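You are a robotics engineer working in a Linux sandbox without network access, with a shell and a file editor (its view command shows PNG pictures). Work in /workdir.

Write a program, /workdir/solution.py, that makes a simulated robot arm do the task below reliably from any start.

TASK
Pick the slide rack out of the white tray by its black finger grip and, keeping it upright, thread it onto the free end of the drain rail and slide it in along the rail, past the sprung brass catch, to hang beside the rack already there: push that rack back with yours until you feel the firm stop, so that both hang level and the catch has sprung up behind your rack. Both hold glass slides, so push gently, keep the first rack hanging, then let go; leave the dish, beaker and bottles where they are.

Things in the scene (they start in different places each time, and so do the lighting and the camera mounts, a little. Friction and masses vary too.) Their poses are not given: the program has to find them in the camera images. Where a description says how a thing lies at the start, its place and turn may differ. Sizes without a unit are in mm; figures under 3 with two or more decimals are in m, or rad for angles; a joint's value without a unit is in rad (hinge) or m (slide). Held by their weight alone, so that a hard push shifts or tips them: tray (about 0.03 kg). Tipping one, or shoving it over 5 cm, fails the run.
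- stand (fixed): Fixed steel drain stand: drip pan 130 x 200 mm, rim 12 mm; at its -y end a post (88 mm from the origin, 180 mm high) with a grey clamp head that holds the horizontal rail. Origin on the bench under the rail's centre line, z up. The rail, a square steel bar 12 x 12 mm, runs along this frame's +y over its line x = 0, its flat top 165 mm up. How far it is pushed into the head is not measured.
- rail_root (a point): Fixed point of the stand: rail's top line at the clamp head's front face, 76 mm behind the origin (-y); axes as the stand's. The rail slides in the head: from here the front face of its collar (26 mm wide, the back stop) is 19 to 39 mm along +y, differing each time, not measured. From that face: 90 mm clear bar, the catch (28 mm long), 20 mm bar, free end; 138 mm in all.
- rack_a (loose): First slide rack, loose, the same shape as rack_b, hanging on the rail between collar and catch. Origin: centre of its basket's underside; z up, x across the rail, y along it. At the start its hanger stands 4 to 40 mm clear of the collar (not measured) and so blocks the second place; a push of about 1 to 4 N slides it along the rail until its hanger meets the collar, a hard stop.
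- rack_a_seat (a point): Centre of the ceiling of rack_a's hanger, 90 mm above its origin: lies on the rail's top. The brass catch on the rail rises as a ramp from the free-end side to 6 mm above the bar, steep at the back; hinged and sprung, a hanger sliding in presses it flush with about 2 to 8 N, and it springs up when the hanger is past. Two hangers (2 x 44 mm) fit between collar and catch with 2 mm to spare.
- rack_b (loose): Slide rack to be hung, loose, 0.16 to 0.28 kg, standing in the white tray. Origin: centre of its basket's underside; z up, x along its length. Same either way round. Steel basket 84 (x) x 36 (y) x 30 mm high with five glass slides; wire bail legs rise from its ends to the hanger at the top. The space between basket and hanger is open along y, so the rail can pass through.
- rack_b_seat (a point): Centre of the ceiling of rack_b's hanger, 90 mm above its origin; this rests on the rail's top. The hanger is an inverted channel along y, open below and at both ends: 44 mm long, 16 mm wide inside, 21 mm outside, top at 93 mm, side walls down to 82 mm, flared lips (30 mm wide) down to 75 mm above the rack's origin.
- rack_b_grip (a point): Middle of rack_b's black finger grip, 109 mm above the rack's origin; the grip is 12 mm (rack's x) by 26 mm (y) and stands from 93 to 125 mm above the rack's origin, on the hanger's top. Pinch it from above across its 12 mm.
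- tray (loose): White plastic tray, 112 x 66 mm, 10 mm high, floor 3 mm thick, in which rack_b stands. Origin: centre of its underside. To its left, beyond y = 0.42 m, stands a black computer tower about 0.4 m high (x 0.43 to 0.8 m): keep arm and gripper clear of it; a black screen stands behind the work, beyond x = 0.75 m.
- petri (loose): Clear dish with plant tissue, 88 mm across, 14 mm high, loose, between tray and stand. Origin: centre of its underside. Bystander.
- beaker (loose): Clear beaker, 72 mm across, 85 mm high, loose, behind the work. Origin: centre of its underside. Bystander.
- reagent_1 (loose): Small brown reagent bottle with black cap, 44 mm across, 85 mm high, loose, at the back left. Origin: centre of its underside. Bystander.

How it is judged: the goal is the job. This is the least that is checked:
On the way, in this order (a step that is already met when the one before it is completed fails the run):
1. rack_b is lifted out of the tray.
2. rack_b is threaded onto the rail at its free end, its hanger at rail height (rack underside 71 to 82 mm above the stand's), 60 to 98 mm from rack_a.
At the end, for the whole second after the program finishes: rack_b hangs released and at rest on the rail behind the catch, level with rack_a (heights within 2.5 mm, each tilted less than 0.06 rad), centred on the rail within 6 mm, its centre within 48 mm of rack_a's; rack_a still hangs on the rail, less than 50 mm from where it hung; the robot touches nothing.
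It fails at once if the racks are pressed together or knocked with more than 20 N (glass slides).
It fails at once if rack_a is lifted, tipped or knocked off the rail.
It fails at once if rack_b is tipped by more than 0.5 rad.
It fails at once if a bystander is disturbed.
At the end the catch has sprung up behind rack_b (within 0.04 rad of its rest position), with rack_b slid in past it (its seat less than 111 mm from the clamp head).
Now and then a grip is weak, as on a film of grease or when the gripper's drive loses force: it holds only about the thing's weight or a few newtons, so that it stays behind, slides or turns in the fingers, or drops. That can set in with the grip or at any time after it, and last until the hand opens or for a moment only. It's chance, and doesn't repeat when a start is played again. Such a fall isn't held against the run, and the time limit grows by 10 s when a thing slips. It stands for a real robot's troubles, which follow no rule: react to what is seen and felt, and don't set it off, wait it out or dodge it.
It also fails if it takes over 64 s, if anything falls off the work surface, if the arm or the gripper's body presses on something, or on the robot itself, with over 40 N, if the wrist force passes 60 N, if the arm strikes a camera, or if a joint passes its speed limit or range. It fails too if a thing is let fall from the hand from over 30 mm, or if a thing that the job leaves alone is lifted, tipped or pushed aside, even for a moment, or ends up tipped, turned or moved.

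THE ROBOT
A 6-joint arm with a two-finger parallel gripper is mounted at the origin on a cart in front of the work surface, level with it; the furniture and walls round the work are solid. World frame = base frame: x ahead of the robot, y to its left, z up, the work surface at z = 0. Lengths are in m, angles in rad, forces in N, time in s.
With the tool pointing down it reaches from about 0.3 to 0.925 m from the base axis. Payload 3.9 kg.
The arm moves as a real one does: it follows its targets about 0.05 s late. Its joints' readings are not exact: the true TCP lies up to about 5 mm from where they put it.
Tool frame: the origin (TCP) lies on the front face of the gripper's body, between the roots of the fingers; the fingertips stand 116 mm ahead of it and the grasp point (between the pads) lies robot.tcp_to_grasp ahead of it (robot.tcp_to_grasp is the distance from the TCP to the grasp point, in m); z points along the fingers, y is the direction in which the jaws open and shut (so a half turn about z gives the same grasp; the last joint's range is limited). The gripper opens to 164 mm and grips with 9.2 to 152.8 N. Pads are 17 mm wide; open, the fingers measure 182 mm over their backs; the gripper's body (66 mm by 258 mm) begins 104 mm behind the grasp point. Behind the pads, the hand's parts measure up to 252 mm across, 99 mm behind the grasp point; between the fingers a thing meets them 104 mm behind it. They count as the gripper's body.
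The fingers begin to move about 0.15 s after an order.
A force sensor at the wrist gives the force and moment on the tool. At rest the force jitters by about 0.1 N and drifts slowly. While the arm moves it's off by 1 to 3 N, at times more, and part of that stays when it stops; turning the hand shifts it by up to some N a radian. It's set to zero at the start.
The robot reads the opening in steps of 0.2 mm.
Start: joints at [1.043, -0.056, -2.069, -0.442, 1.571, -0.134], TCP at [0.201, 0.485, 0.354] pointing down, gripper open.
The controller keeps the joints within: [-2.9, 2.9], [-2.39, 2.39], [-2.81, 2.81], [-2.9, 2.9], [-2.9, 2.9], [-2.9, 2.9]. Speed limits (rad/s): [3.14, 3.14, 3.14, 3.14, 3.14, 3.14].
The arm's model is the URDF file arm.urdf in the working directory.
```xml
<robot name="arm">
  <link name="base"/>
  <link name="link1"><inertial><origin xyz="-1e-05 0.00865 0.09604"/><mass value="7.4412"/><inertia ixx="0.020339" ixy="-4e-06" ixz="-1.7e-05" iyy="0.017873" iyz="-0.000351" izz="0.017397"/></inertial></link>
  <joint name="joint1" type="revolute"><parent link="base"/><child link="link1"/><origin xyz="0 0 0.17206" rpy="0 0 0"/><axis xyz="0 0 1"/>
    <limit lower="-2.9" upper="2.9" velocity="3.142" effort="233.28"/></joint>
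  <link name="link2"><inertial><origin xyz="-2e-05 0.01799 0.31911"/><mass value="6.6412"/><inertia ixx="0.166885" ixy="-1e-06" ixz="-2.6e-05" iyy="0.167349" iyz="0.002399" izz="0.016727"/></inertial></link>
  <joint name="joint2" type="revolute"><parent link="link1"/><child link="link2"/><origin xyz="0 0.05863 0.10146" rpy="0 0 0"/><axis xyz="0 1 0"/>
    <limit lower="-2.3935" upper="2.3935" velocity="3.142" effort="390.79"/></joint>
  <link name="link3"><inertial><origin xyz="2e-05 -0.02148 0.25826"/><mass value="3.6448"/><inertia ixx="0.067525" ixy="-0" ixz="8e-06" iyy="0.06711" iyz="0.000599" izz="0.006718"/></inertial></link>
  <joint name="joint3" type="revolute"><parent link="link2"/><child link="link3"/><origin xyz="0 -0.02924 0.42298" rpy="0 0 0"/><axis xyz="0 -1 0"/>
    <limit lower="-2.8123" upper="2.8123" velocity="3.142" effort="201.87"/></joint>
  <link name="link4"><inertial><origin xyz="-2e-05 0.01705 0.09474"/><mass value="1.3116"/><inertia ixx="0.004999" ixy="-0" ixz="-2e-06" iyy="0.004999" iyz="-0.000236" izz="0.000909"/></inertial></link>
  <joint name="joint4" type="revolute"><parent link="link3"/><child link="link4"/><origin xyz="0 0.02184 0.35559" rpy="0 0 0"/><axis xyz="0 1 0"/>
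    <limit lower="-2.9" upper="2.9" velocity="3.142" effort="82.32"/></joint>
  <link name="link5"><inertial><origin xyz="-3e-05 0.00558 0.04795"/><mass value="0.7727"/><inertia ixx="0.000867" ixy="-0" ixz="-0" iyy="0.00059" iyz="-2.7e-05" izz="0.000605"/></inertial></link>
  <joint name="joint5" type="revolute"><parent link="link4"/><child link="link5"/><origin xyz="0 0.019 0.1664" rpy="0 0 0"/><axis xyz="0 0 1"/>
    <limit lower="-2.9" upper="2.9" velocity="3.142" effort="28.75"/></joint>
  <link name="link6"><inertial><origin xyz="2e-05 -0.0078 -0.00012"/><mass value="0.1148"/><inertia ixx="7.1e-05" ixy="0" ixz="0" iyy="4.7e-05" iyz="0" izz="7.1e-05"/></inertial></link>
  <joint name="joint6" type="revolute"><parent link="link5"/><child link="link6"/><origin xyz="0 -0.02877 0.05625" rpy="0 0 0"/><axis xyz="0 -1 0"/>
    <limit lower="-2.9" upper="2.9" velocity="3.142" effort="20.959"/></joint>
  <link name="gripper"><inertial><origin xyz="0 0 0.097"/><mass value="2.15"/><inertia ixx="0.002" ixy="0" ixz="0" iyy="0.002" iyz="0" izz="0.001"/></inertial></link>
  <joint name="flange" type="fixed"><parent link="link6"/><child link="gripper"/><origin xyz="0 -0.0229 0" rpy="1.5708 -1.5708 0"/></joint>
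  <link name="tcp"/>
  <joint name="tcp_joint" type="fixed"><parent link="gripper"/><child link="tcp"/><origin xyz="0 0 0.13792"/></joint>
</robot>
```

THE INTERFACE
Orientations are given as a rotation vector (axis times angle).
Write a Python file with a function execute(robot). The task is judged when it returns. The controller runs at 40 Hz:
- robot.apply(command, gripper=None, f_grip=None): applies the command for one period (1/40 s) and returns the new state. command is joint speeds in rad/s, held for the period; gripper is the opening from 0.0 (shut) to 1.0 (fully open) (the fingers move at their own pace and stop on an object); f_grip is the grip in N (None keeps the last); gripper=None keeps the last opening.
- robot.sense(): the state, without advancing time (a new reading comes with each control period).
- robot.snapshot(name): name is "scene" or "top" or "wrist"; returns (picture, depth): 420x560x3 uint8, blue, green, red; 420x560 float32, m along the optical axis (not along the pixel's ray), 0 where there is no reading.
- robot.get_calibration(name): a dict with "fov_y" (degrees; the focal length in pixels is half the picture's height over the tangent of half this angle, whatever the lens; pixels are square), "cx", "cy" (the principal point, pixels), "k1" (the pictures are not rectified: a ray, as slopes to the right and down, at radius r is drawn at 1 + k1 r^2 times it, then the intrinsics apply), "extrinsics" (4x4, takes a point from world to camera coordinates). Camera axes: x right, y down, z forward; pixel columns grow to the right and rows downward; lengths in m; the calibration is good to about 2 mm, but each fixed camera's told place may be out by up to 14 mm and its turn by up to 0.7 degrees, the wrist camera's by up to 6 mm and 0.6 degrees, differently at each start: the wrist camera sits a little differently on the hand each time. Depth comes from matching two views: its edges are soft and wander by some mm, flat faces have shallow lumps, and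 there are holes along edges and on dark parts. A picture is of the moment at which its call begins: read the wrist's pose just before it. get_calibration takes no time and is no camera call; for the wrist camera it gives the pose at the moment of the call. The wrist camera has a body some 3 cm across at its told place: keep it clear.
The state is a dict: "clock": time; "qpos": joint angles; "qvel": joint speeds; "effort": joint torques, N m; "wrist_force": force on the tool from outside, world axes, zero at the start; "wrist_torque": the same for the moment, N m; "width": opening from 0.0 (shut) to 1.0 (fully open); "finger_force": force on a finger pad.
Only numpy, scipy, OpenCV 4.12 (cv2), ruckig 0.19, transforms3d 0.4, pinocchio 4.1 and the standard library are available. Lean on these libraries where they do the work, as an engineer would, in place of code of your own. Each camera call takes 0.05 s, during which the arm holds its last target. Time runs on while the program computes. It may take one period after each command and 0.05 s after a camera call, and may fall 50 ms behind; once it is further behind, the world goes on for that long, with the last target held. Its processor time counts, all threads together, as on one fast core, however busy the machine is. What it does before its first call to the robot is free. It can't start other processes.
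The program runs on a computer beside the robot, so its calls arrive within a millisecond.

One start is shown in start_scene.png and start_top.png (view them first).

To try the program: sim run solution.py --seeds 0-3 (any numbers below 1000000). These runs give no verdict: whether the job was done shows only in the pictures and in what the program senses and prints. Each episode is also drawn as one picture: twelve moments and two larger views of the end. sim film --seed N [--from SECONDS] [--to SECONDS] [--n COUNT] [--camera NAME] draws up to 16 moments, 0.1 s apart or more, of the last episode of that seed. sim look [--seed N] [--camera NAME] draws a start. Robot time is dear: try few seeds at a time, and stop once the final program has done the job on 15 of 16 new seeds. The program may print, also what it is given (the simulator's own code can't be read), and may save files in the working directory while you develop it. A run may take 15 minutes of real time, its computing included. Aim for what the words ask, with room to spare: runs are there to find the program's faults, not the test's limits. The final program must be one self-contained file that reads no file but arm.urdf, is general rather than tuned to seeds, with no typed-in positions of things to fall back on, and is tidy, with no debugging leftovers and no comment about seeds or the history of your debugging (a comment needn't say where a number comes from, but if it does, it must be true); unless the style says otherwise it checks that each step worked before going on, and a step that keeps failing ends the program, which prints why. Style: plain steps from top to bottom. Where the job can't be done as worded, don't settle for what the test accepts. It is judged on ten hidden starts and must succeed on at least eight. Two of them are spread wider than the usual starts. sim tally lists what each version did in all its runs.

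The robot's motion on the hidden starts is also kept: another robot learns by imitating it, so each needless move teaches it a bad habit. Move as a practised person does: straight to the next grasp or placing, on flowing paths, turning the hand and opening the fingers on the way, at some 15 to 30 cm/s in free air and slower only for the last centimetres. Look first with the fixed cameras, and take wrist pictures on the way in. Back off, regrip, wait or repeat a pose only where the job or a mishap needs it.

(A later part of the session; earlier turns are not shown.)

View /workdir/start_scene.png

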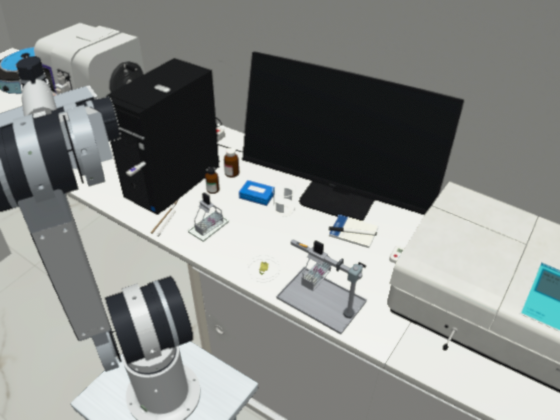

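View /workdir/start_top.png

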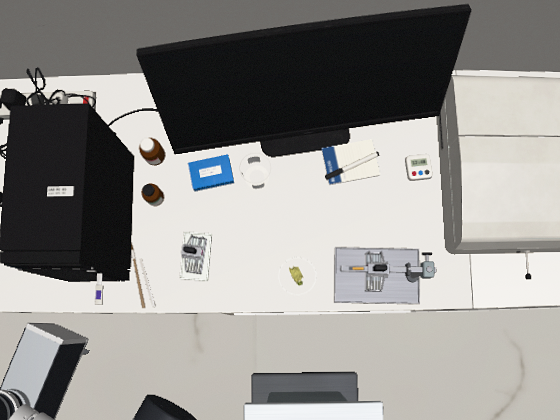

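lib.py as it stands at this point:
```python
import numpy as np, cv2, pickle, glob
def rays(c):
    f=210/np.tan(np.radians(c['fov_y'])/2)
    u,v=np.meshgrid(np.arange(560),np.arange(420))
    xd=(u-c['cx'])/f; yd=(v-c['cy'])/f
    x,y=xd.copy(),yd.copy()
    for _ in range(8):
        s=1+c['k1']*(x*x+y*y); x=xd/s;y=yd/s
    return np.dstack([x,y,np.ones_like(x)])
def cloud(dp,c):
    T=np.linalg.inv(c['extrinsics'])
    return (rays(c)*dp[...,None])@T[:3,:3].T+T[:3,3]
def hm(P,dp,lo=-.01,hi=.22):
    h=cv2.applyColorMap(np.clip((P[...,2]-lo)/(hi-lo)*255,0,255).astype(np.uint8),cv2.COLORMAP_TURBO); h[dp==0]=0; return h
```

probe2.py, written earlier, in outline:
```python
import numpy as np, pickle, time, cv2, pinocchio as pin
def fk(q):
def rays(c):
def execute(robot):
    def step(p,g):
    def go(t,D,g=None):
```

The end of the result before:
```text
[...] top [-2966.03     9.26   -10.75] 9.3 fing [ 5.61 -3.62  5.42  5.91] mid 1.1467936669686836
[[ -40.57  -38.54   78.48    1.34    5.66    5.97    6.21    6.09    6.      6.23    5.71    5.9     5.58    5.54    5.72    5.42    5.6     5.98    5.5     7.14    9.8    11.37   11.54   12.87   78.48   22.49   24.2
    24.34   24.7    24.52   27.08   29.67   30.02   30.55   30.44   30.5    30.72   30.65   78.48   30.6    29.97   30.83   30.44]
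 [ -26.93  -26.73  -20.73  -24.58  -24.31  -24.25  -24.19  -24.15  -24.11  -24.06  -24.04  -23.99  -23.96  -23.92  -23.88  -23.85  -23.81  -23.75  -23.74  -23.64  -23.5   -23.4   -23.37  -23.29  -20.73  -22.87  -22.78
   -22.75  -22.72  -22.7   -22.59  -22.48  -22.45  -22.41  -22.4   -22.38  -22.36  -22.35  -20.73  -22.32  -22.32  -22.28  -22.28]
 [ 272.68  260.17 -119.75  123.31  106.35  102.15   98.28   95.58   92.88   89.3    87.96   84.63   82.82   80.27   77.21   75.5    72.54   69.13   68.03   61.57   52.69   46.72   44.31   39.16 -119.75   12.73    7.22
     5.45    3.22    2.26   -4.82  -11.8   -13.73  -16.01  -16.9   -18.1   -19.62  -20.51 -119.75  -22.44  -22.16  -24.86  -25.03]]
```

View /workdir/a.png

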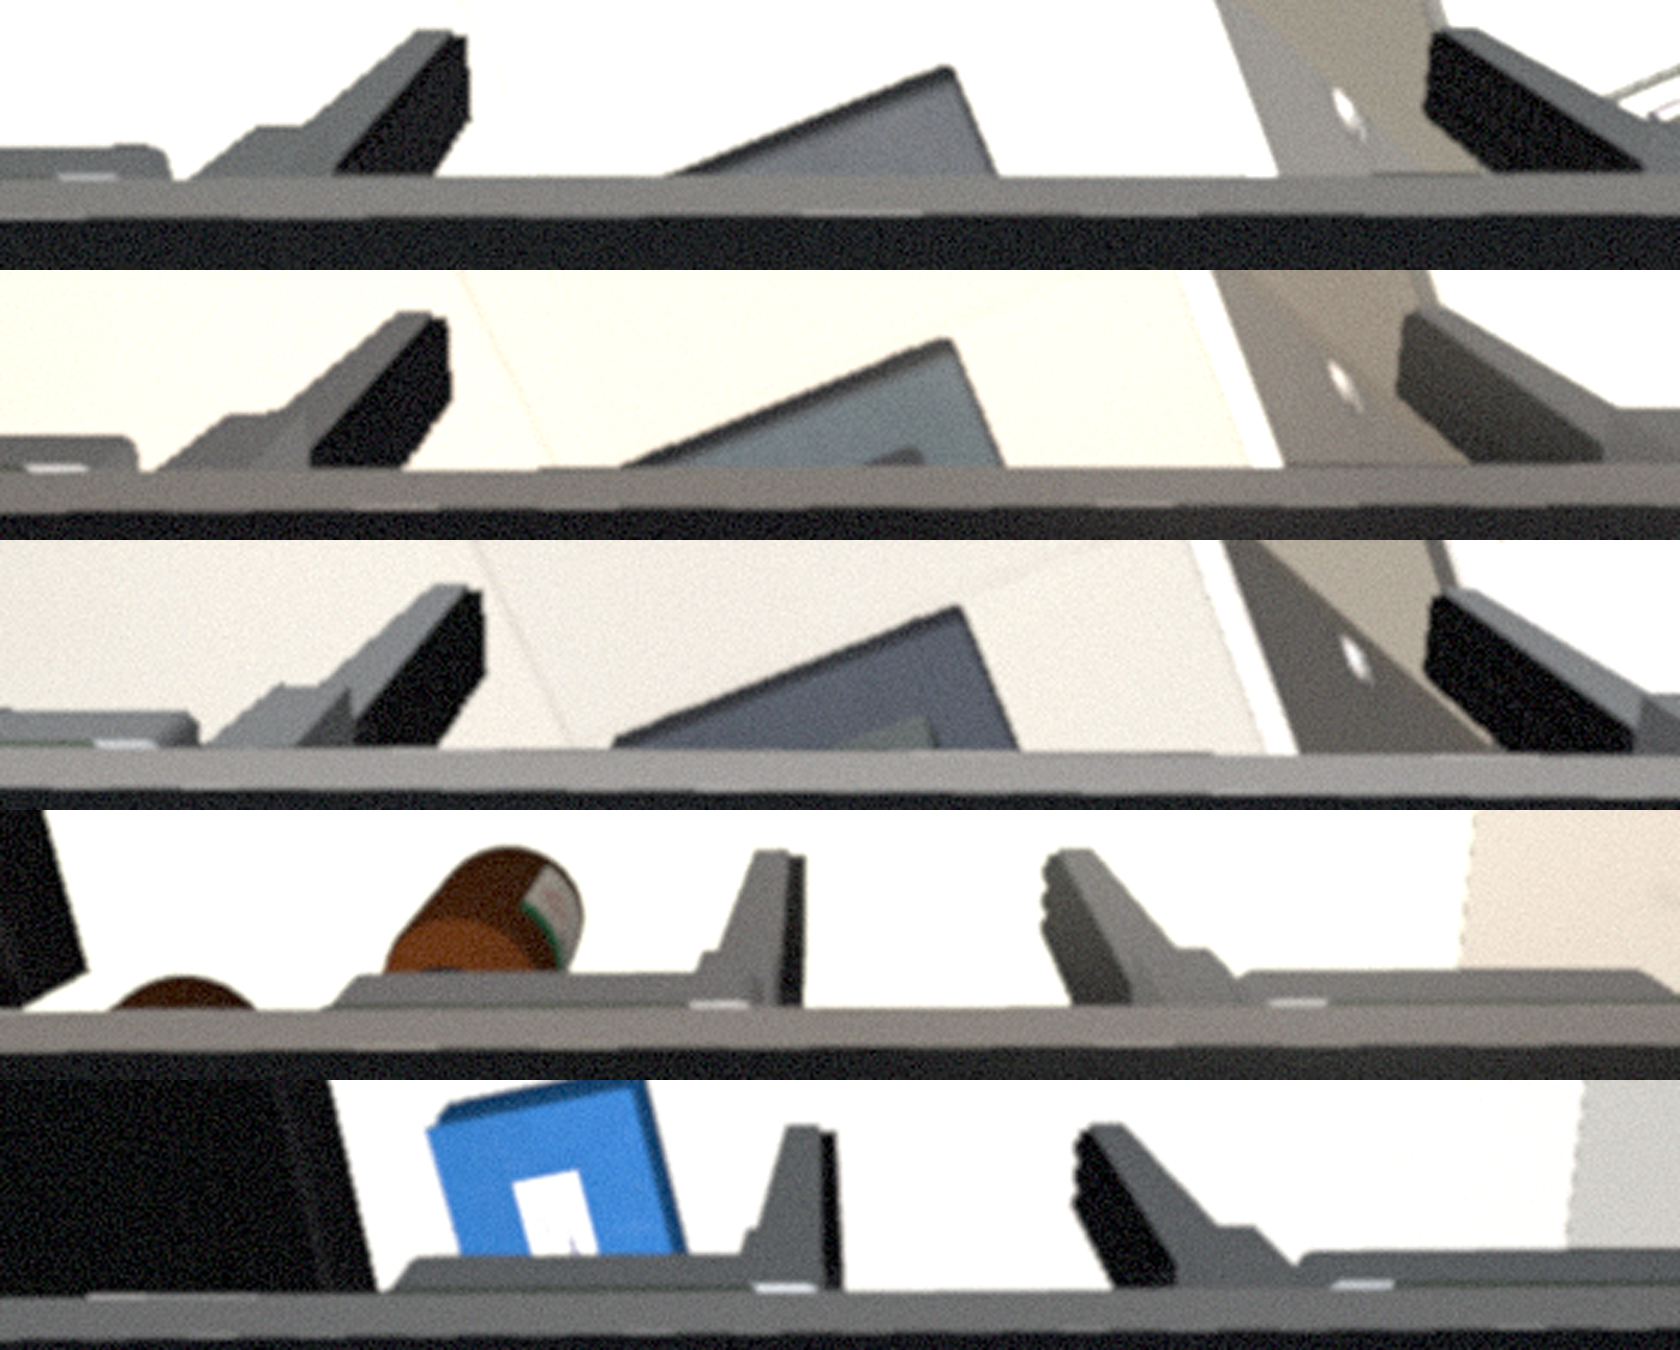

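```bash
cd /workdir; cat > v6.py <<'E'
from lib import *
from probe2 import fk
np.set_printoptions(precision=2,suppress=True,linewidth=220)
S=[(*d['wrist'],d['s']) for d in (pickle.load(open(f,'rb')) for f in sorted(glob.glob('data/p_*')))]
for f in sorted(glob.glob('data/w_*')): S+=pickle.load(open(f,'rb'))[0][:5]
for im,dp,c,s in S:
    T=fk(s['qpos']);P=(cloud(dp,c)-T[:3,3])@T[:3,:3]*1000
    C=np.linalg.inv(T)@np.linalg.inv(c['extrinsics']);o=C[:3,3]*1000;R=rays(c)@C[:3,:3].T
    M=(dp>0)&(P[...,2]<-15)&(P[...,2]>-45)
    Q=P[M];A=np.c_[Q[:,1:],np.ones(len(Q))];k=np.linalg.lstsq(A,Q[:,0],rcond=None)[0]
    # body edge by colour
    g=cv2.GaussianBlur(im.astype(np.float32).sum(2),(9,1),0)
    near=(dp>0)&(P[...,2]<15)
    rr=near.argmax(0);cols=np.arange(560)
    r=R[rr,cols];t=(k[2]+k[0]*o[1]+k[1]*o[2]-o[0])/(r[:,0]-k[0]*r[:,1]-k[1]*r[:,2]);ze=o[2]+t*r[:,2]
    w=s['width']*82;out=[]
    for sg in (-1,1):
        F=(dp>0)&(P[...,2]>80)&(P[...,2]<100)&(abs(P[...,1]*sg-w-7)<14)&(abs(P[...,0])<25)
        Q2=P[F];x=np.percentile(Q2[:,0],70);G=Q2[Q2[:,0]>x-1.2];xf=np.median(G[:,0]);yf=np.median(G[:,1])
        F=(dp>0)&(P[...,2]>80)&(P[...,2]<125)&(abs(P[...,1]-yf)<3)&(abs(P[...,0]-xf)<1.2)
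        vv,uu=np.nonzero(F);v0=vv.min();u0=int(np.median(uu[vv<v0+3]))
        prof=im[v0-8:v0+5,u0-2:u0+3].astype(float).sum(2).mean(1);d=abs(np.diff(prof));j=d.argmax();jj=np.arange(max(j-2,0),min(j+3,len(d)));ve=v0-8+.5+(d[jj]@jj)/d[jj].sum()
        r=R[int(ve),u0]+(ve%1)*(R[int(ve)+1,u0]-R[int(ve),u0]);t=(xf-o[0])/r[0]
        out+=[xf,o[2]+t*r[2],np.percentile(P[F][:,2],98),o[1]+t*r[1]]
    W=cloud(dp,c)[...,2];ok=(dp>0)&(abs(W)<.015)
    print('plane',k*[1e3,1e3,1],np.std(A@k-Q[:,0]).round(2),'edge',np.percentile(ze,[20,40]),'fing',np.array(out),'tab',np.round(np.median(W[ok])*1e3,1))
E
python3 v6.py
```

```text
plane [ 0.73 -2.35 33.39] 0.34 edge [-13.73 -13.7 ] fing [  8.29 111.02 106.79 -87.17   7.85 114.56 108.77  89.31] tab 0.1
plane [ 4.1  -3.25 31.11] 0.35 edge [-12.94 -12.64] fing [  5.98 111.58 106.76 -92.11   5.91 107.63 108.7   81.39] tab 1.9
plane [-4.11 -1.63 28.65] 0.36 edge [-10.63 -10.12] fing [  4.54 114.59 108.02 -87.3    3.34 110.61 110.64  86.49] tab -0.6
plane [ 4.36 -0.61 30.19] 0.35 edge [-13.52 -12.85] fing [  5.68 109.17 105.6  -86.34   5.15 114.74 107.26  91.18] tab 0.8
plane [-3.3   2.22 37.48] 0.32 edge [-9.3  -8.88] fing [ 13.35 115.9  112.36 -85.57  11.98 118.   114.    90.4 ] tab -2.8
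plane [ 6.88 -1.73 34.88] 0.33 edge [-7.54 -7.1 ] fing [  9.76 117.2  114.12 -87.7   10.13 119.75 112.99  89.24] tab -4.3
plane [ 3.7  -3.71 31.07] 0.35 edge [-12.54 -11.96] fing [  6.37 111.77 110.14 -29.03   6.63 111.64 109.54  21.15] tab 2.8
plane [ 3.59 -3.76 31.08] 0.35 edge [-12.64 -11.97] fing [  6.45 111.43 110.18 -29.01   6.44 112.   110.53  21.22] tab 2.5
plane [ 3.93 -2.89 31.14] 0.35 edge [-12.58 -11.91] fing [  6.43 111.49 109.98 -28.51   6.54 111.85 111.67  21.7 ] tab 2.5
plane [ 4.12 -4.   31.07] 0.34 edge [-12.68 -12.14] fing [  6.81 110.59 108.49 -15.6    6.54 111.83 109.58   7.73] tab 2.7
plane [ 3.65 -4.17 31.07] 0.35 edge [-12.65 -11.44] fing [  6.33 112.23 110.74 -15.04   6.71 111.26 107.06   7.66] tab 2.5
plane [ 4.03 -2.51 30.14] 0.35 edge [-13.5  -12.34] fing [  5.72 110.48 106.74 -24.37   5.11 113.33 107.17  29.29] tab 2.8
plane [ 4.   -0.85 30.19] 0.35 edge [-13.42 -12.4 ] fing [  5.61 110.76 108.21 -23.86   5.42 112.   108.93  27.97] tab 2.7
plane [ 3.91 -0.13 30.26] 0.35 edge [-13.08 -12.42] fing [  5.55 111.13 108.63 -24.4    5.55 111.81 106.12  28.95] tab 2.6
plane [ 4.53 -0.55 30.22] 0.35 edge [-13.34 -11.94] fing [  5.35 113.24 111.11  -9.81   5.74 110.83 109.56  12.27] tab 3.3
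plane [ 3.96 -1.09 30.19] 0.35 edge [-13.44 -12.26] fing [  5.63 110.85 110.7   -9.92   5.43 111.39 107.23  11.32] tab 3.0
```

```bash
cd /workdir; cat > solution.py <<'E'
"""Hang the slide rack from the tray on the drain rail, behind the catch.

A pose is (x, y, z, yaw) with the hand pointing down. Yaw is the heading of the
hand's camera side, which faces the stand's post so that the wrist camera sees
the held rack and the rail ahead of it in one picture.
"""
from collections import namedtuple

import cv2
import numpy as np
import pinocchio as pin
from ruckig import InputParameter, Ruckig, Trajectory
from scipy.interpolate import BPoly
from scipy.ndimage import map_coordinates

DT = 1 / 40
UP = np.array([0, 0, 1.0, 0])

# Rack: heights above its underside, and half lengths along the rail.
SEAT, HANGER_TOP, GRIP_MIDDLE, GRIP_TOP = 0.090, 0.093, 0.109, 0.125
HANGER_HALF, GRIP_HALF, BASKET_HALF = 0.022, 0.013, 0.018
GRIP_WIDTH = 0.012

# Rail: distances are counted inwards from its free end.
RAIL_TOP = 0.165
BRASS_MIDDLE = 0.034
HOME = 0.138 - 3 * HANGER_HALF      # centre of the second rack at the firm stop

# Hand.
FULL_OPENING, FINGERTIP, PAD_HALF = 0.164, 0.116, 0.0085
OPENING = 0.040
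GRIP_FORCE = 60.0
PINCH = 0.111                       # height of the grasp point on the rack

MODEL = pin.buildModelFromUrdf("arm.urdf")
DATA = MODEL.createData()
TCP = MODEL.getFrameId("tcp")


class Failure(Exception):
    """A step did not work."""


def ahead(yaw):
    return np.array([np.cos(yaw), np.sin(yaw), 0, 0])


def leftward(yaw):
    return ahead(yaw + np.pi / 2)


def wrap(angle, period=2 * np.pi):
    return (angle + period / 2) % period - period / 2


def transform(matrix, points):
    return points @ matrix[:3, :3].T + matrix[:3, 3]


# ---------------------------------------------------------------- motion

class Arm:
    """Cartesian control. Moves that overlap in time add up to one flowing path."""

    def __init__(self, robot):
        self.robot = robot
        self.state = robot.sense()
        self.q = self.state["qpos"].copy()
        self.pose = self.actual()
        self.goal = self.pose.copy()
        self.moves = []
        self.time = 0.0
        self.opening = FULL_OPENING

    def frame(self, q):
        """The tool frame, moved to the grasp point."""
        pin.framesForwardKinematics(MODEL, DATA, q)
        frame = DATA.oMf[TCP].homogeneous.copy()
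        frame[:3, 3] += frame[:3, 2] * self.robot.tcp_to_grasp
        return frame

    def actual(self):
        frame = self.frame(self.state["qpos"])
        return np.r_[frame[:3, 3], np.arctan2(frame[1, 0], frame[0, 0])]

    def width(self):
        return self.state["width"] * FULL_OPENING

    def force(self):
        return np.r_[self.state["wrist_force"], 0]

    def move(self, target, speed, via=(), acceleration=0.6):
        """Start a move from the present goal to target, on a Bezier curve."""
        curve = BPoly((np.array([self.goal, *via, target]) - target)[:, None], [0, 1])
        samples = curve(np.linspace(0, 1, 40))
        steps = np.linalg.norm(np.diff(samples, axis=0) * [1, 1, 1, 0.1], axis=1)
        lengths = np.r_[0, np.cumsum(steps + 1e-9)]
        limits, timing = InputParameter(1), Trajectory(1)
        limits.target_position = [lengths[-1]]
        limits.max_velocity = [speed]
        limits.max_acceleration = [acceleration]
        limits.max_jerk = [6 * acceleration]
        Ruckig(1).calculate(limits, timing)

        def remainder(time, start=self.time):
            travelled = timing.at_time(time - start)[0][0]
            return curve(np.interp(travelled, lengths, np.linspace(0, 1, 40)))

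        self.moves.append((self.time + timing.duration, remainder))
        self.goal = np.array(target, float)

    def halt(self):
        self.moves, self.goal = [], self.pose.copy()

    def time_left(self):
        return max([end for end, _ in self.moves], default=self.time) - self.time

    def step(self, shift=0.0):
        """Run one control period; shift displaces the whole path at once."""
        self.time += DT
        self.moves = [move for move in self.moves if move[0] > self.time]
        self.goal = self.goal + shift
        self.pose = self.goal + sum(remainder(self.time) for _, remainder in self.moves)
        yaw = self.pose[3]
        turn = np.column_stack([ahead(yaw)[:3], -leftward(yaw)[:3], -UP[:3]])
        q = self.q.copy()
        for _ in range(3):
            frame = self.frame(q)
            jacobian = pin.computeFrameJacobian(MODEL, DATA, q, TCP, pin.LOCAL_WORLD_ALIGNED)
            error = np.r_[self.pose[:3] - frame[:3, 3], pin.log3(turn @ frame[:3, :3].T)]
            q += np.linalg.solve(jacobian, error)
        if np.any(np.abs(q) > MODEL.upperPositionLimit - 0.02):
            raise Failure("the pose needed lies outside the joints' range")
        speeds = (q - self.q) / DT
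        speeds /= max(1.0, np.abs(speeds).max() / 2.6)
        self.q += speeds * DT
        self.state = self.robot.apply(speeds, gripper=self.opening / FULL_OPENING, f_grip=GRIP_FORCE)

    def run(self, left=0.0):
        """Go on until the moves have only `left` seconds to run."""
        while self.time_left() > left:
            self.step()

    def wait(self, seconds):
        for _ in range(round(seconds / DT)):
            self.step()


# ---------------------------------------------------------------- vision

class Camera:
    def __init__(self, arm, name):
        self.arm, self.name = arm, name
        told = arm.robot.get_calibration(name)
        self.focal = 210 / np.tan(np.radians(told["fov_y"]) / 2)
        self.centre, self.k1 = np.array([told["cx"], told["cy"]]), told["k1"]
        drawn = (np.dstack(np.meshgrid(np.arange(560), np.arange(420))) - self.centre) / self.focal
        x, y = drawn.astype(np.float32).transpose(2, 0, 1)
        scale = 1
        for _ in range(4):
            scale = 1 + self.k1 * (x * x + y * y) / scale ** 2
        self.rays = np.dstack([x / scale, y / scale, np.ones_like(x)])
        self.correction = None

    def look(self):
        robot = self.arm.robot
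        hand = self.arm.frame(robot.sense()["qpos"])
        pose = np.linalg.inv(robot.get_calibration(self.name)["extrinsics"])
        picture, depth = robot.snapshot(self.name)
        cloud = self.rays * np.where(depth > 0, depth, np.nan)[..., None]
        if self.name == "wrist":
            mount = np.linalg.inv(hand) @ pose
            if self.correction is None:
                self.correction = self.mount_error(transform(mount, cloud[210:].reshape(-1, 3)))
            pose = hand @ self.correction @ mount
        return View(self, pose, hand, picture, cloud)

    def mount_error(self, points):
        """Correct the wrist camera's told mount from where it sees the hand itself."""
        tip = FINGERTIP - self.arm.robot.tcp_to_grasp
        side = points[(points[:, 2] > -0.150) & (points[:, 2] < -0.122)][::5]
        slopes = np.linalg.lstsq(np.c_[side[:, 1:], np.ones(len(side))], side[:, 0], rcond=None)[0]
        correction = np.eye(4)
        correction[:3, :3] = pin.exp3(np.array([0, -slopes[1], slopes[0]]))
        points = transform(correction, points[(points[:, 2] > tip - 0.036) & (points[:, 2] < tip + 0.009)])
        fingers = []
        for sign in (-1, 1):
            outward = sign * points[:, 1] - self.arm.width() / 2
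            finger = points[(np.abs(outward - 0.007) < 0.014) & (np.abs(points[:, 0]) < 0.025)]
            shank = finger[finger[:, 2] < tip - 0.016]
            if len(shank) < 50:
                raise Failure("the wrist camera does not see the fingers")
            x, y, _ = np.median(shank[shank[:, 0] > np.percentile(shank[:, 0], 70) - 0.0012], axis=0)
            face = finger[(np.abs(finger[:, 0] - x) < 0.0012) & (np.abs(finger[:, 1] - y) < 0.003)]
            fingers.append([x, y, np.percentile(face[:, 2], 98) + 0.0025])   # depth fades just short of the tip
        correction[:3, 3] = [PAD_HALF, 0, tip] - np.mean(fingers, axis=0)
        return correction


class View:
    """One picture, with its points in world axes and their heights above the bench."""

    def __init__(self, camera, pose, hand, picture, cloud):
        self.camera, self.pose, self.hand, self.picture = camera, pose, hand, picture
        self.grey = cv2.cvtColor(picture, cv2.COLOR_BGR2GRAY).astype(np.float32)
        self.points = cv2.transform(cloud, pose[:3])
        sample = self.points[::5, ::5].reshape(-1, 3)
        near = np.abs(sample[:, 2]) < 0.04
        if near.sum() < 200:
            raise Failure(f"the {camera.name} camera does not see the bench")
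        sample, shades = sample[near], self.grey[::5, ::5].ravel()[near]
        self.white = np.percentile(shades, 80)
        sample = sample[shades > 0.88 * self.white]
        design = np.c_[sample[:, :2], np.ones(len(sample))]
        self.bench = np.array([0, 0, np.median(sample[:, 2])])
        for tolerance in (0.010, 0.005, 0.003):
            flat = np.abs(design @ self.bench - sample[:, 2]) < tolerance
            self.bench = np.linalg.lstsq(design[flat], sample[flat, 2], rcond=None)[0]
        self.height = self.points[..., 2] - self.bench_z(self.points)

    def bench_z(self, place):
        return self.bench[0] * place[..., 0] + self.bench[1] * place[..., 1] + self.bench[2]

    def pixels(self, points):
        """Rows and columns at which world points are drawn."""
        local = transform(np.linalg.inv(self.pose), points[..., :3])
        slopes = local[..., :2] / local[..., 2:]
        slopes *= 1 + self.camera.k1 * (slopes ** 2).sum(-1, keepdims=True)
        return np.moveaxis(slopes * self.camera.focal + self.camera.centre, -1, 0)[::-1]

    def centroid(self, mask, height):
        """Where the ray through a blob's centre meets the given height above the bench."""
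        ray = self.pose[:3, :3] @ self.camera.rays[mask].mean(0)
        place = self.pose[:3, 3]
        for _ in range(2):
            place = place + ray * (self.bench_z(place) + height - place[2]) / ray[2]
        return place

    def patch(self, pose, along, across):
        """The picture resampled on a level grid round a pose."""
        grid = pose + along[:, None, None] * ahead(pose[3]) + across[:, None] * leftward(pose[3])
        return map_coordinates(self.grey, self.pixels(grid), order=1, cval=np.nan)

    def edge_yaw(self, pose, half_along, half_across):
        """The yaw, within 45 degrees of the pose's, that the straight edges round it share."""
        cell = 0.8 * (self.pose[2, 3] - pose[2]) / self.camera.focal
        patch = self.patch(pose, np.arange(-half_along, half_along, cell), np.arange(-half_across, half_across, cell))
        patch = cv2.GaussianBlur(patch, (7, 7), 1.2)
        slope = cv2.Scharr(patch, -1, 0, 1) + 1j * cv2.Scharr(patch, -1, 1, 0)
        slope = slope[np.isfinite(slope)]
        slope = slope[np.abs(slope) > np.percentile(np.abs(slope), 70)]
        angles, weights = np.angle(slope), np.abs(slope)
        turn = np.angle(np.sum(weights * np.exp(4j * angles))) / 4
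        for spread in (0.2, 0.1, 0.1, 0.1, 0.1):
            off = wrap(angles - turn, np.pi / 2)
            turn += np.average(off, weights=weights * np.exp(-0.5 * (off / spread) ** 2))
        return pose[3] + turn


def blobs(mask, least):
    count, labels, stats, _ = cv2.connectedComponentsWithStats(mask.astype(np.uint8))
    return [labels == i for i in range(1, count) if stats[i, cv2.CC_STAT_AREA] >= least]


def find_grips(view, low, high):
    """Black finger grips whose tops lie between two heights, as (middle, height of top)."""
    scale = view.camera.focal / (view.pose[2, 3] - high)
    raised = (view.height > low - 0.025) & (view.height < high + 0.01)
    raised = cv2.dilate(raised.astype(np.uint8), np.ones((5, 5))) > 0
    black = (view.picture.max(2) < 0.34 * view.white) & raised & ~(view.height < low - 0.05)
    black = cv2.morphologyEx(black.astype(np.uint8), cv2.MORPH_OPEN, np.ones((round(0.006 * scale),) * 2))
    grips = []
    for mask in blobs(black, 170e-6 * scale ** 2):
        heights = view.height[mask]
        heights = heights[np.isfinite(heights)]
        if len(heights) < 5 or mask.sum() > 850e-6 * scale ** 2:
            continue
        top = np.percentile(heights, 75)
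        rim = (cv2.dilate(mask.astype(np.uint8), np.ones((7, 7))) > 0) & ~mask
        if low < top < high and np.median(view.grey[rim]) > 0.3 * view.white:
            grips.append((mask, top))
    return grips
E
echo
```

```bash
cd /workdir; cp solution.py head.py; cat > tail.py <<'E'


def find_brass(view, near, within):
    """Middle of the brass catch, at the height of the rail's top; None if not seen."""
    blue, green, red = cv2.split(view.picture.astype(np.float32))
    raised = cv2.dilate((view.height > RAIL_TOP - 0.045).astype(np.uint8), np.ones((5, 5))) > 0
    yellow = (red + green - 2 * blue > 0.3 * (red + green)) & (green > 0.25 * view.white) & raised
    scale = view.camera.focal / (view.pose[2, 3] - RAIL_TOP)
    for mask in sorted(blobs(yellow, 35e-6 * scale ** 2), key=np.sum, reverse=True):
        middle = view.centroid(mask, RAIL_TOP + 0.003)
        if not mask[0].any() and np.linalg.norm(middle[:2] - near[:2]) < within:
            return middle - [0, 0, 0.003]
    return None


def standing_rack(view, mask, underside, yaw):
    """Pose of an upright rack from its grip's blob, headed the way nearer to yaw."""
    rack = np.r_[view.centroid(mask, underside + GRIP_MIDDLE) - [0, 0, GRIP_MIDDLE], yaw]
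    rack[3] = view.edge_yaw(rack + 0.03 * UP, 0.040, 0.040)
    basket = view.points[(view.height > underside + 0.012) & (view.height < underside + 0.07)] - rack[:3]
    along, across = np.abs(basket @ ahead(rack[3])[:3]), np.abs(basket @ leftward(rack[3])[:3])
    ends = [np.sum((a > 0.026) & (a < 0.042) & (b < BASKET_HALF)) for a, b in ((across, along), (along, across))]
    rack[3] = yaw + wrap(rack[3] + np.argmax(ends) * np.pi / 2 - yaw, np.pi)
    return rack


def survey(view):
    """Rough poses of the rack in the tray and of the rail's free end, from the top camera."""
    for mask, _ in find_grips(view, 0.165, 0.215):
        hung = view.centroid(mask, RAIL_TOP - SEAT + GRIP_MIDDLE)
        brass = find_brass(view, hung, 0.11)
        if brass is not None:
            break
    else:
        raise Failure("the top camera does not show the rail with its rack and catch")
    yaw = np.arctan2(*(hung - brass)[1::-1])
    yaw = view.edge_yaw(np.r_[hung, yaw], 0.09, 0.075)
    rail = np.r_[brass[:2], RAIL_TOP, yaw] - BRASS_MIDDLE * ahead(yaw)
    racks = []
    for mask, top in find_grips(view, 0.095, 0.140):
        rack = standing_rack(view, mask, 0.003, yaw)
        on_stand = (rack - rail) @ ahead(yaw) > 0 and abs((rack - rail) @ leftward(yaw)) < 0.065
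        if not on_stand:
            racks.append((abs(top - 0.12), rack * [1, 1, 0, 1]))
    if not racks:
        raise Failure("the top camera does not show a rack in the tray")
    return min(racks, key=lambda item: item[0])[1], rail


def locate_rack(view, guess, within):
    """Pose of the upright rack nearest to the guess in a wrist picture; None if there is none."""
    found = []
    for mask, top in find_grips(view, guess[2] + GRIP_TOP - 0.015, guess[2] + GRIP_TOP + 0.025):
        distance = np.linalg.norm(view.centroid(mask, top)[:2] - guess[:2])
        if distance < within:
            found.append((distance, mask, top))
    if not found:
        return None
    _, mask, top = min(found, key=lambda item: item[0])
    return standing_rack(view, mask, top - GRIP_TOP, guess[3])


def locate_rail(view, guess):
    """Pose of the free end of the rail's top line in a wrist picture; None if not seen."""
    brass = find_brass(view, guess + BRASS_MIDDLE * ahead(guess[3]), 0.05)
    if brass is None:
        return None
    yaw = view.edge_yaw(np.r_[brass, guess[3]] + 0.01 * ahead(guess[3]), 0.04, 0.06)
    return np.r_[brass, yaw] - BRASS_MIDDLE * ahead(yaw)


def execute(robot):
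    arm = Arm(robot)
    top, wrist = Camera(arm, "top"), Camera(arm, "wrist")
    rack, rail = survey(top.look())
    print(rack, rail)
    arm.opening = OPENING
    hover = rack + 0.185 * UP
    start = arm.goal
    arm.move(hover, 0.30, via=[np.r_[start[0] + 0.04, min(hover[1], 0.27), start[2], (start[3] + hover[3]) / 2],
                               np.r_[hover[0] - 0.03, min(hover[1], 0.27), start[2], hover[3]]])
    arm.run(0.25)
    seen = locate_rack(wrist.look(), rack, 0.05)
    print(seen, wrist.correction)
    rail[:2] += seen[:2] - rack[:2]
    rack = seen
    grasp = rack + PINCH * UP
    arm.move(grasp, 0.15, via=[grasp + 0.05 * UP, grasp + 0.04 * UP])
    arm.run(0.1)
    arm.opening = 0
    arm.wait(0.8)
    print(arm.width())
    wrist.look()
    arm.move(grasp + 0.075 * UP, 0.15)
    arm.run(0.5)
    wrist.look()
    target = rail - 0.052 * ahead(rail[3])
    target[2] = arm.goal[2]
    arm.move(target, 0.25)
    arm.run(0.2)
    view = wrist.look()
    print(rail)
    rail = locate_rail(view, rail)
    print(rail)
    z = arm.goal[2]
    target = rail - 0.030 * ahead(rail[3]); target[2] = z
    arm.move(target, 0.06)
    arm.run(); arm.wait(0.2)
    print(locate_rail(wrist.look(), rail))
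    f0 = arm.force()
    s = -0.030
    while s < HOME + 0.004:
        v = np.interp(s, [-0.02, -0.015, HOME - 0.015, HOME - 0.005], [0.015, 0.03, 0.03, 0.003])
        if int(s / 0.02) != int((s + v * DT) / 0.02):
            wrist.look()
        s += v * DT
        arm.step(v * DT * ahead(rail[3]) - (0.05 * v * DT if -0.01 < s < 0.01 else 0) * UP)
        if (f0 - arm.force()) @ ahead(rail[3]) > 10:
            break
    print(s)
    arm.wait(0.3)
    wrist.look()
    arm.move(arm.goal - 0.002 * UP - 0.0005 * ahead(rail[3]), 0.004); arm.run(); arm.wait(0.2)
    arm.opening = OPENING
    arm.wait(0.5)
    wrist.look()
    arm.move(arm.goal + 0.07 * UP, 0.15); arm.run()
    wrist.look()
E
cat head.py tail.py > solution.py
cat > dbg.py <<'E'
import numpy as np, pickle, time, traceback
np.set_printoptions(precision=4,suppress=True,linewidth=200)
NS={'__name__':'sol'}
exec(compile(open('solution.py').read(),'solution.py','exec'),NS)
class Spy:
    def __init__(s,r): s.r=r;s.tcp_to_grasp=r.tcp_to_grasp;s.log=[];s.pics=[]
    def sense(s): return s.r.sense()
    def get_calibration(s,n): return s.r.get_calibration(n)
    def apply(s,c,gripper=None,f_grip=None):
        st=s.r.apply(c,gripper=gripper,f_grip=f_grip);s.log.append((np.array(c),gripper,st));return st
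    def snapshot(s,n):
        st=s.r.sense();c=s.r.get_calibration(n);p=s.r.snapshot(n);s.pics.append((n,*p,c,st));return p
def execute(robot):
    s=Spy(robot)
    try: NS['execute'](s)
    except Exception: print(traceback.format_exc())
    f='data/r_%d.pkl'%(time.time_ns()//1000%10**11);print(f)
    pickle.dump((s.pics,s.log),open(f,'wb'))
E
cat > replay.py <<'E'
from lib import *
from solution import *
import time
np.set_printoptions(precision=4,suppress=True,linewidth=200)
class Fake:
    tcp_to_grasp=.1042
    def set(s,im,dp,c,st): s.p=(im,dp);s.c=c;s.st=st
    def sense(s): return s.st
    def get_calibration(s,n): return s.c
    def snapshot(s,n): return s.p
def views(pics,name):
    r=Fake();cam=None
    for p in pics:
        r.set(*p)
        if cam is None: arm=Arm(r);cam=Camera(arm,name)
        arm.state=r.st
        v=cam.look();v.st=r.st;v.arm=arm;yield v
E
cat > t1.py <<'E'
from replay import *
for f in sorted(glob.glob('data/p_*')):
    d=pickle.load(open(f,'rb'));t=time.time();v=next(views([(*d['top'],d['s'])],'top'));print(*survey(v),time.time()-t)
for f,g,r in zip(sorted(glob.glob('data/w_*')),([.5288,.265,0,-1.57],[.583,.14,0,-1.57]),([.48,.09,.165,-1.35],[.5,0,.165,-1.8])):
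    for j,v in enumerate(views(pickle.load(open(f,'rb'))[0],'wrist')):
        t=time.time();print(j,locate_rack(v,np.array(g),.05) if j<3 else locate_rail(v,np.array(r)),time.time()-t)
    print(v.camera.correction)
E
python3 t1.py
```

```text
[ 0.4535  0.2736  0.     -1.5249] [ 0.5275 -0.0266  0.165  -1.5391] 2.537163734436035
[ 0.5304  0.2655  0.     -1.4173] [ 0.4799  0.0917  0.165  -1.3466] 0.7169718742370605
[ 0.5035  0.2589  0.     -1.4257] [ 0.4924  0.0157  0.165  -1.4999] 0.4626801013946533
[ 0.5839  0.1358  0.     -1.8087] [ 0.495  -0.0174  0.165  -1.8197] 0.08480048179626465
[ 0.5554  0.3154 -0.     -1.393 ] [ 0.4898 -0.0201  0.165  -1.677 ] 0.12418699264526367
[ 0.4948  0.3276 -0.     -1.3667] [ 0.4977  0.0452  0.165  -1.7815] 0.3297264575958252
0 [ 0.5383  0.2458  0.0019 -1.4496] 0.018291473388671875
1 [ 0.5386  0.2462  0.0016 -1.442 ] 0.01920771598815918
2 [ 0.5394  0.2459  0.0016 -1.4417] 0.0221250057220459
3 [ 0.4884  0.0714  0.1645 -1.3427] 0.010565996170043945
4 [ 0.4887  0.0714  0.1642 -1.3427] 0.012442588806152344
5 [ 0.4883  0.0714  0.164  -1.3428] 0.0429074764251709
[[ 1.     -0.0035  0.0034  0.002 ]
 [ 0.0035  1.      0.      0.0043]
 [-0.0034  0.      1.      0.0037]
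 [ 0.      0.      0.      1.    ]]
0 [ 0.5724  0.1332 -0.001  -1.8005] 0.020060300827026367
1 [ 0.5726  0.1334 -0.0011 -1.8012] 0.0207211971282959
2 [ 0.573   0.1327 -0.0012 -1.7966] 0.03409171104431152
3 [ 0.4864 -0.0206  0.1616 -1.81  ] 0.016908884048461914
4 [ 0.4865 -0.0202  0.1614 -1.8092] 0.04565262794494629
5 [ 0.486  -0.0204  0.1612 -1.8074] 0.02904963493347168
[[ 1.     -0.0039  0.0019  0.0031]
 [ 0.0039  1.      0.     -0.0011]
 [-0.0019  0.      1.      0.0066]
 [ 0.      0.      0.      1.    ]]
```

```bash
cd /workdir; sed -i 's/98) + 0.0025\])/98) + 0.004])/; s/^PINCH = 0.111/PINCH = 0.112/; s/^DT = 1 \/ 40/cv2.setNumThreads(1)\n\nDT = 1 \/ 40/' head.py; cat head.py tail.py > solution.py; sim run dbg.py --seeds 0-2
```

```text
seed 0: ran (16.45 s, 0.12 s of it while the program computed)
  peaks (forces smoothed over 0.04 s; joint_speed as a share of its limit): {'wrist_N': 10.58, 'joint_speed': 0.37}
  printed:
    [ 0.5839  0.1358  0.     -1.8087] [ 0.495  -0.0174  0.165  -1.8197]
    [ 0.5731  0.1321  0.0014 -1.8001] [[ 1.     -0.004   0.0005  0.0031]
     [ 0.004   1.      0.     -0.0009]
     [-0.0005  0.      1.      0.004 ]
     [ 0.      0.      0.      1.    ]]
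    0.01169871998049494
    [ 0.4842 -0.021   0.165  -1.8197]
    [ 0.4861 -0.0203  0.1638 -1.8077]
    [ 0.4859 -0.0201  0.1637 -1.8074]
    0.07096012927203821
    data/r_17691020544.pkl
seed 1: ran (15.91 s, 0.08 s of it while the program computed)
  peaks (forces smoothed over 0.04 s; joint_speed as a share of its limit): {'wrist_N': 14.78, 'joint_speed': 0.38}
  printed:
    [ 0.5304  0.2655  0.     -1.4173] [ 0.4799  0.0917  0.165  -1.3466]
    [ 0.5382  0.2458  0.0034 -1.4415] [[ 1.     -0.0037  0.0046  0.002 ]
     [ 0.0037  1.      0.      0.0043]
     [-0.0046  0.      1.      0.002 ]
     [ 0.      0.      0.      1.    ]]
    0.01169871998049494
    [ 0.4876  0.0721  0.165  -1.3466]
    [ 0.4885  0.0716  0.1659 -1.3445]
    [ 0.4883  0.0712  0.1657 -1.3433]
    0.07073512927203819
    data/r_17688845996.pkl
seed 2: ran (15.69 s, 0.19 s of it while the program computed)
  peaks (forces smoothed over 0.04 s; joint_speed as a share of its limit): {'wrist_N': 11.79, 'joint_speed': 0.39}
  printed:
    [ 0.5035  0.2589  0.     -1.4248] [ 0.4922  0.0154  0.165  -1.4976]
    [ 0.489   0.2506  0.0019 -1.4095] [[ 1.      0.0041  0.0031  0.0047]
     [-0.0041  1.     -0.     -0.0008]
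     [-0.0031 -0.      1.      0.0006]
     [ 0.      0.      0.      1.    ]]
    0.01169871998049494
    [ 0.4778  0.0072  0.165  -1.4976]
    [ 0.4788  0.0082  0.1637 -1.479 ]
    [ 0.4786  0.0089  0.1635 -1.4774]
    0.06931012927203808
    data/r_17692119209.pkl
seed 0 drawn, picture: /workdir/pics/film_11_0.png
seed 1 drawn, picture: /workdir/pics/film_11_1.png
seed 2 drawn, picture: /workdir/pics/film_11_2.png
3 run
```

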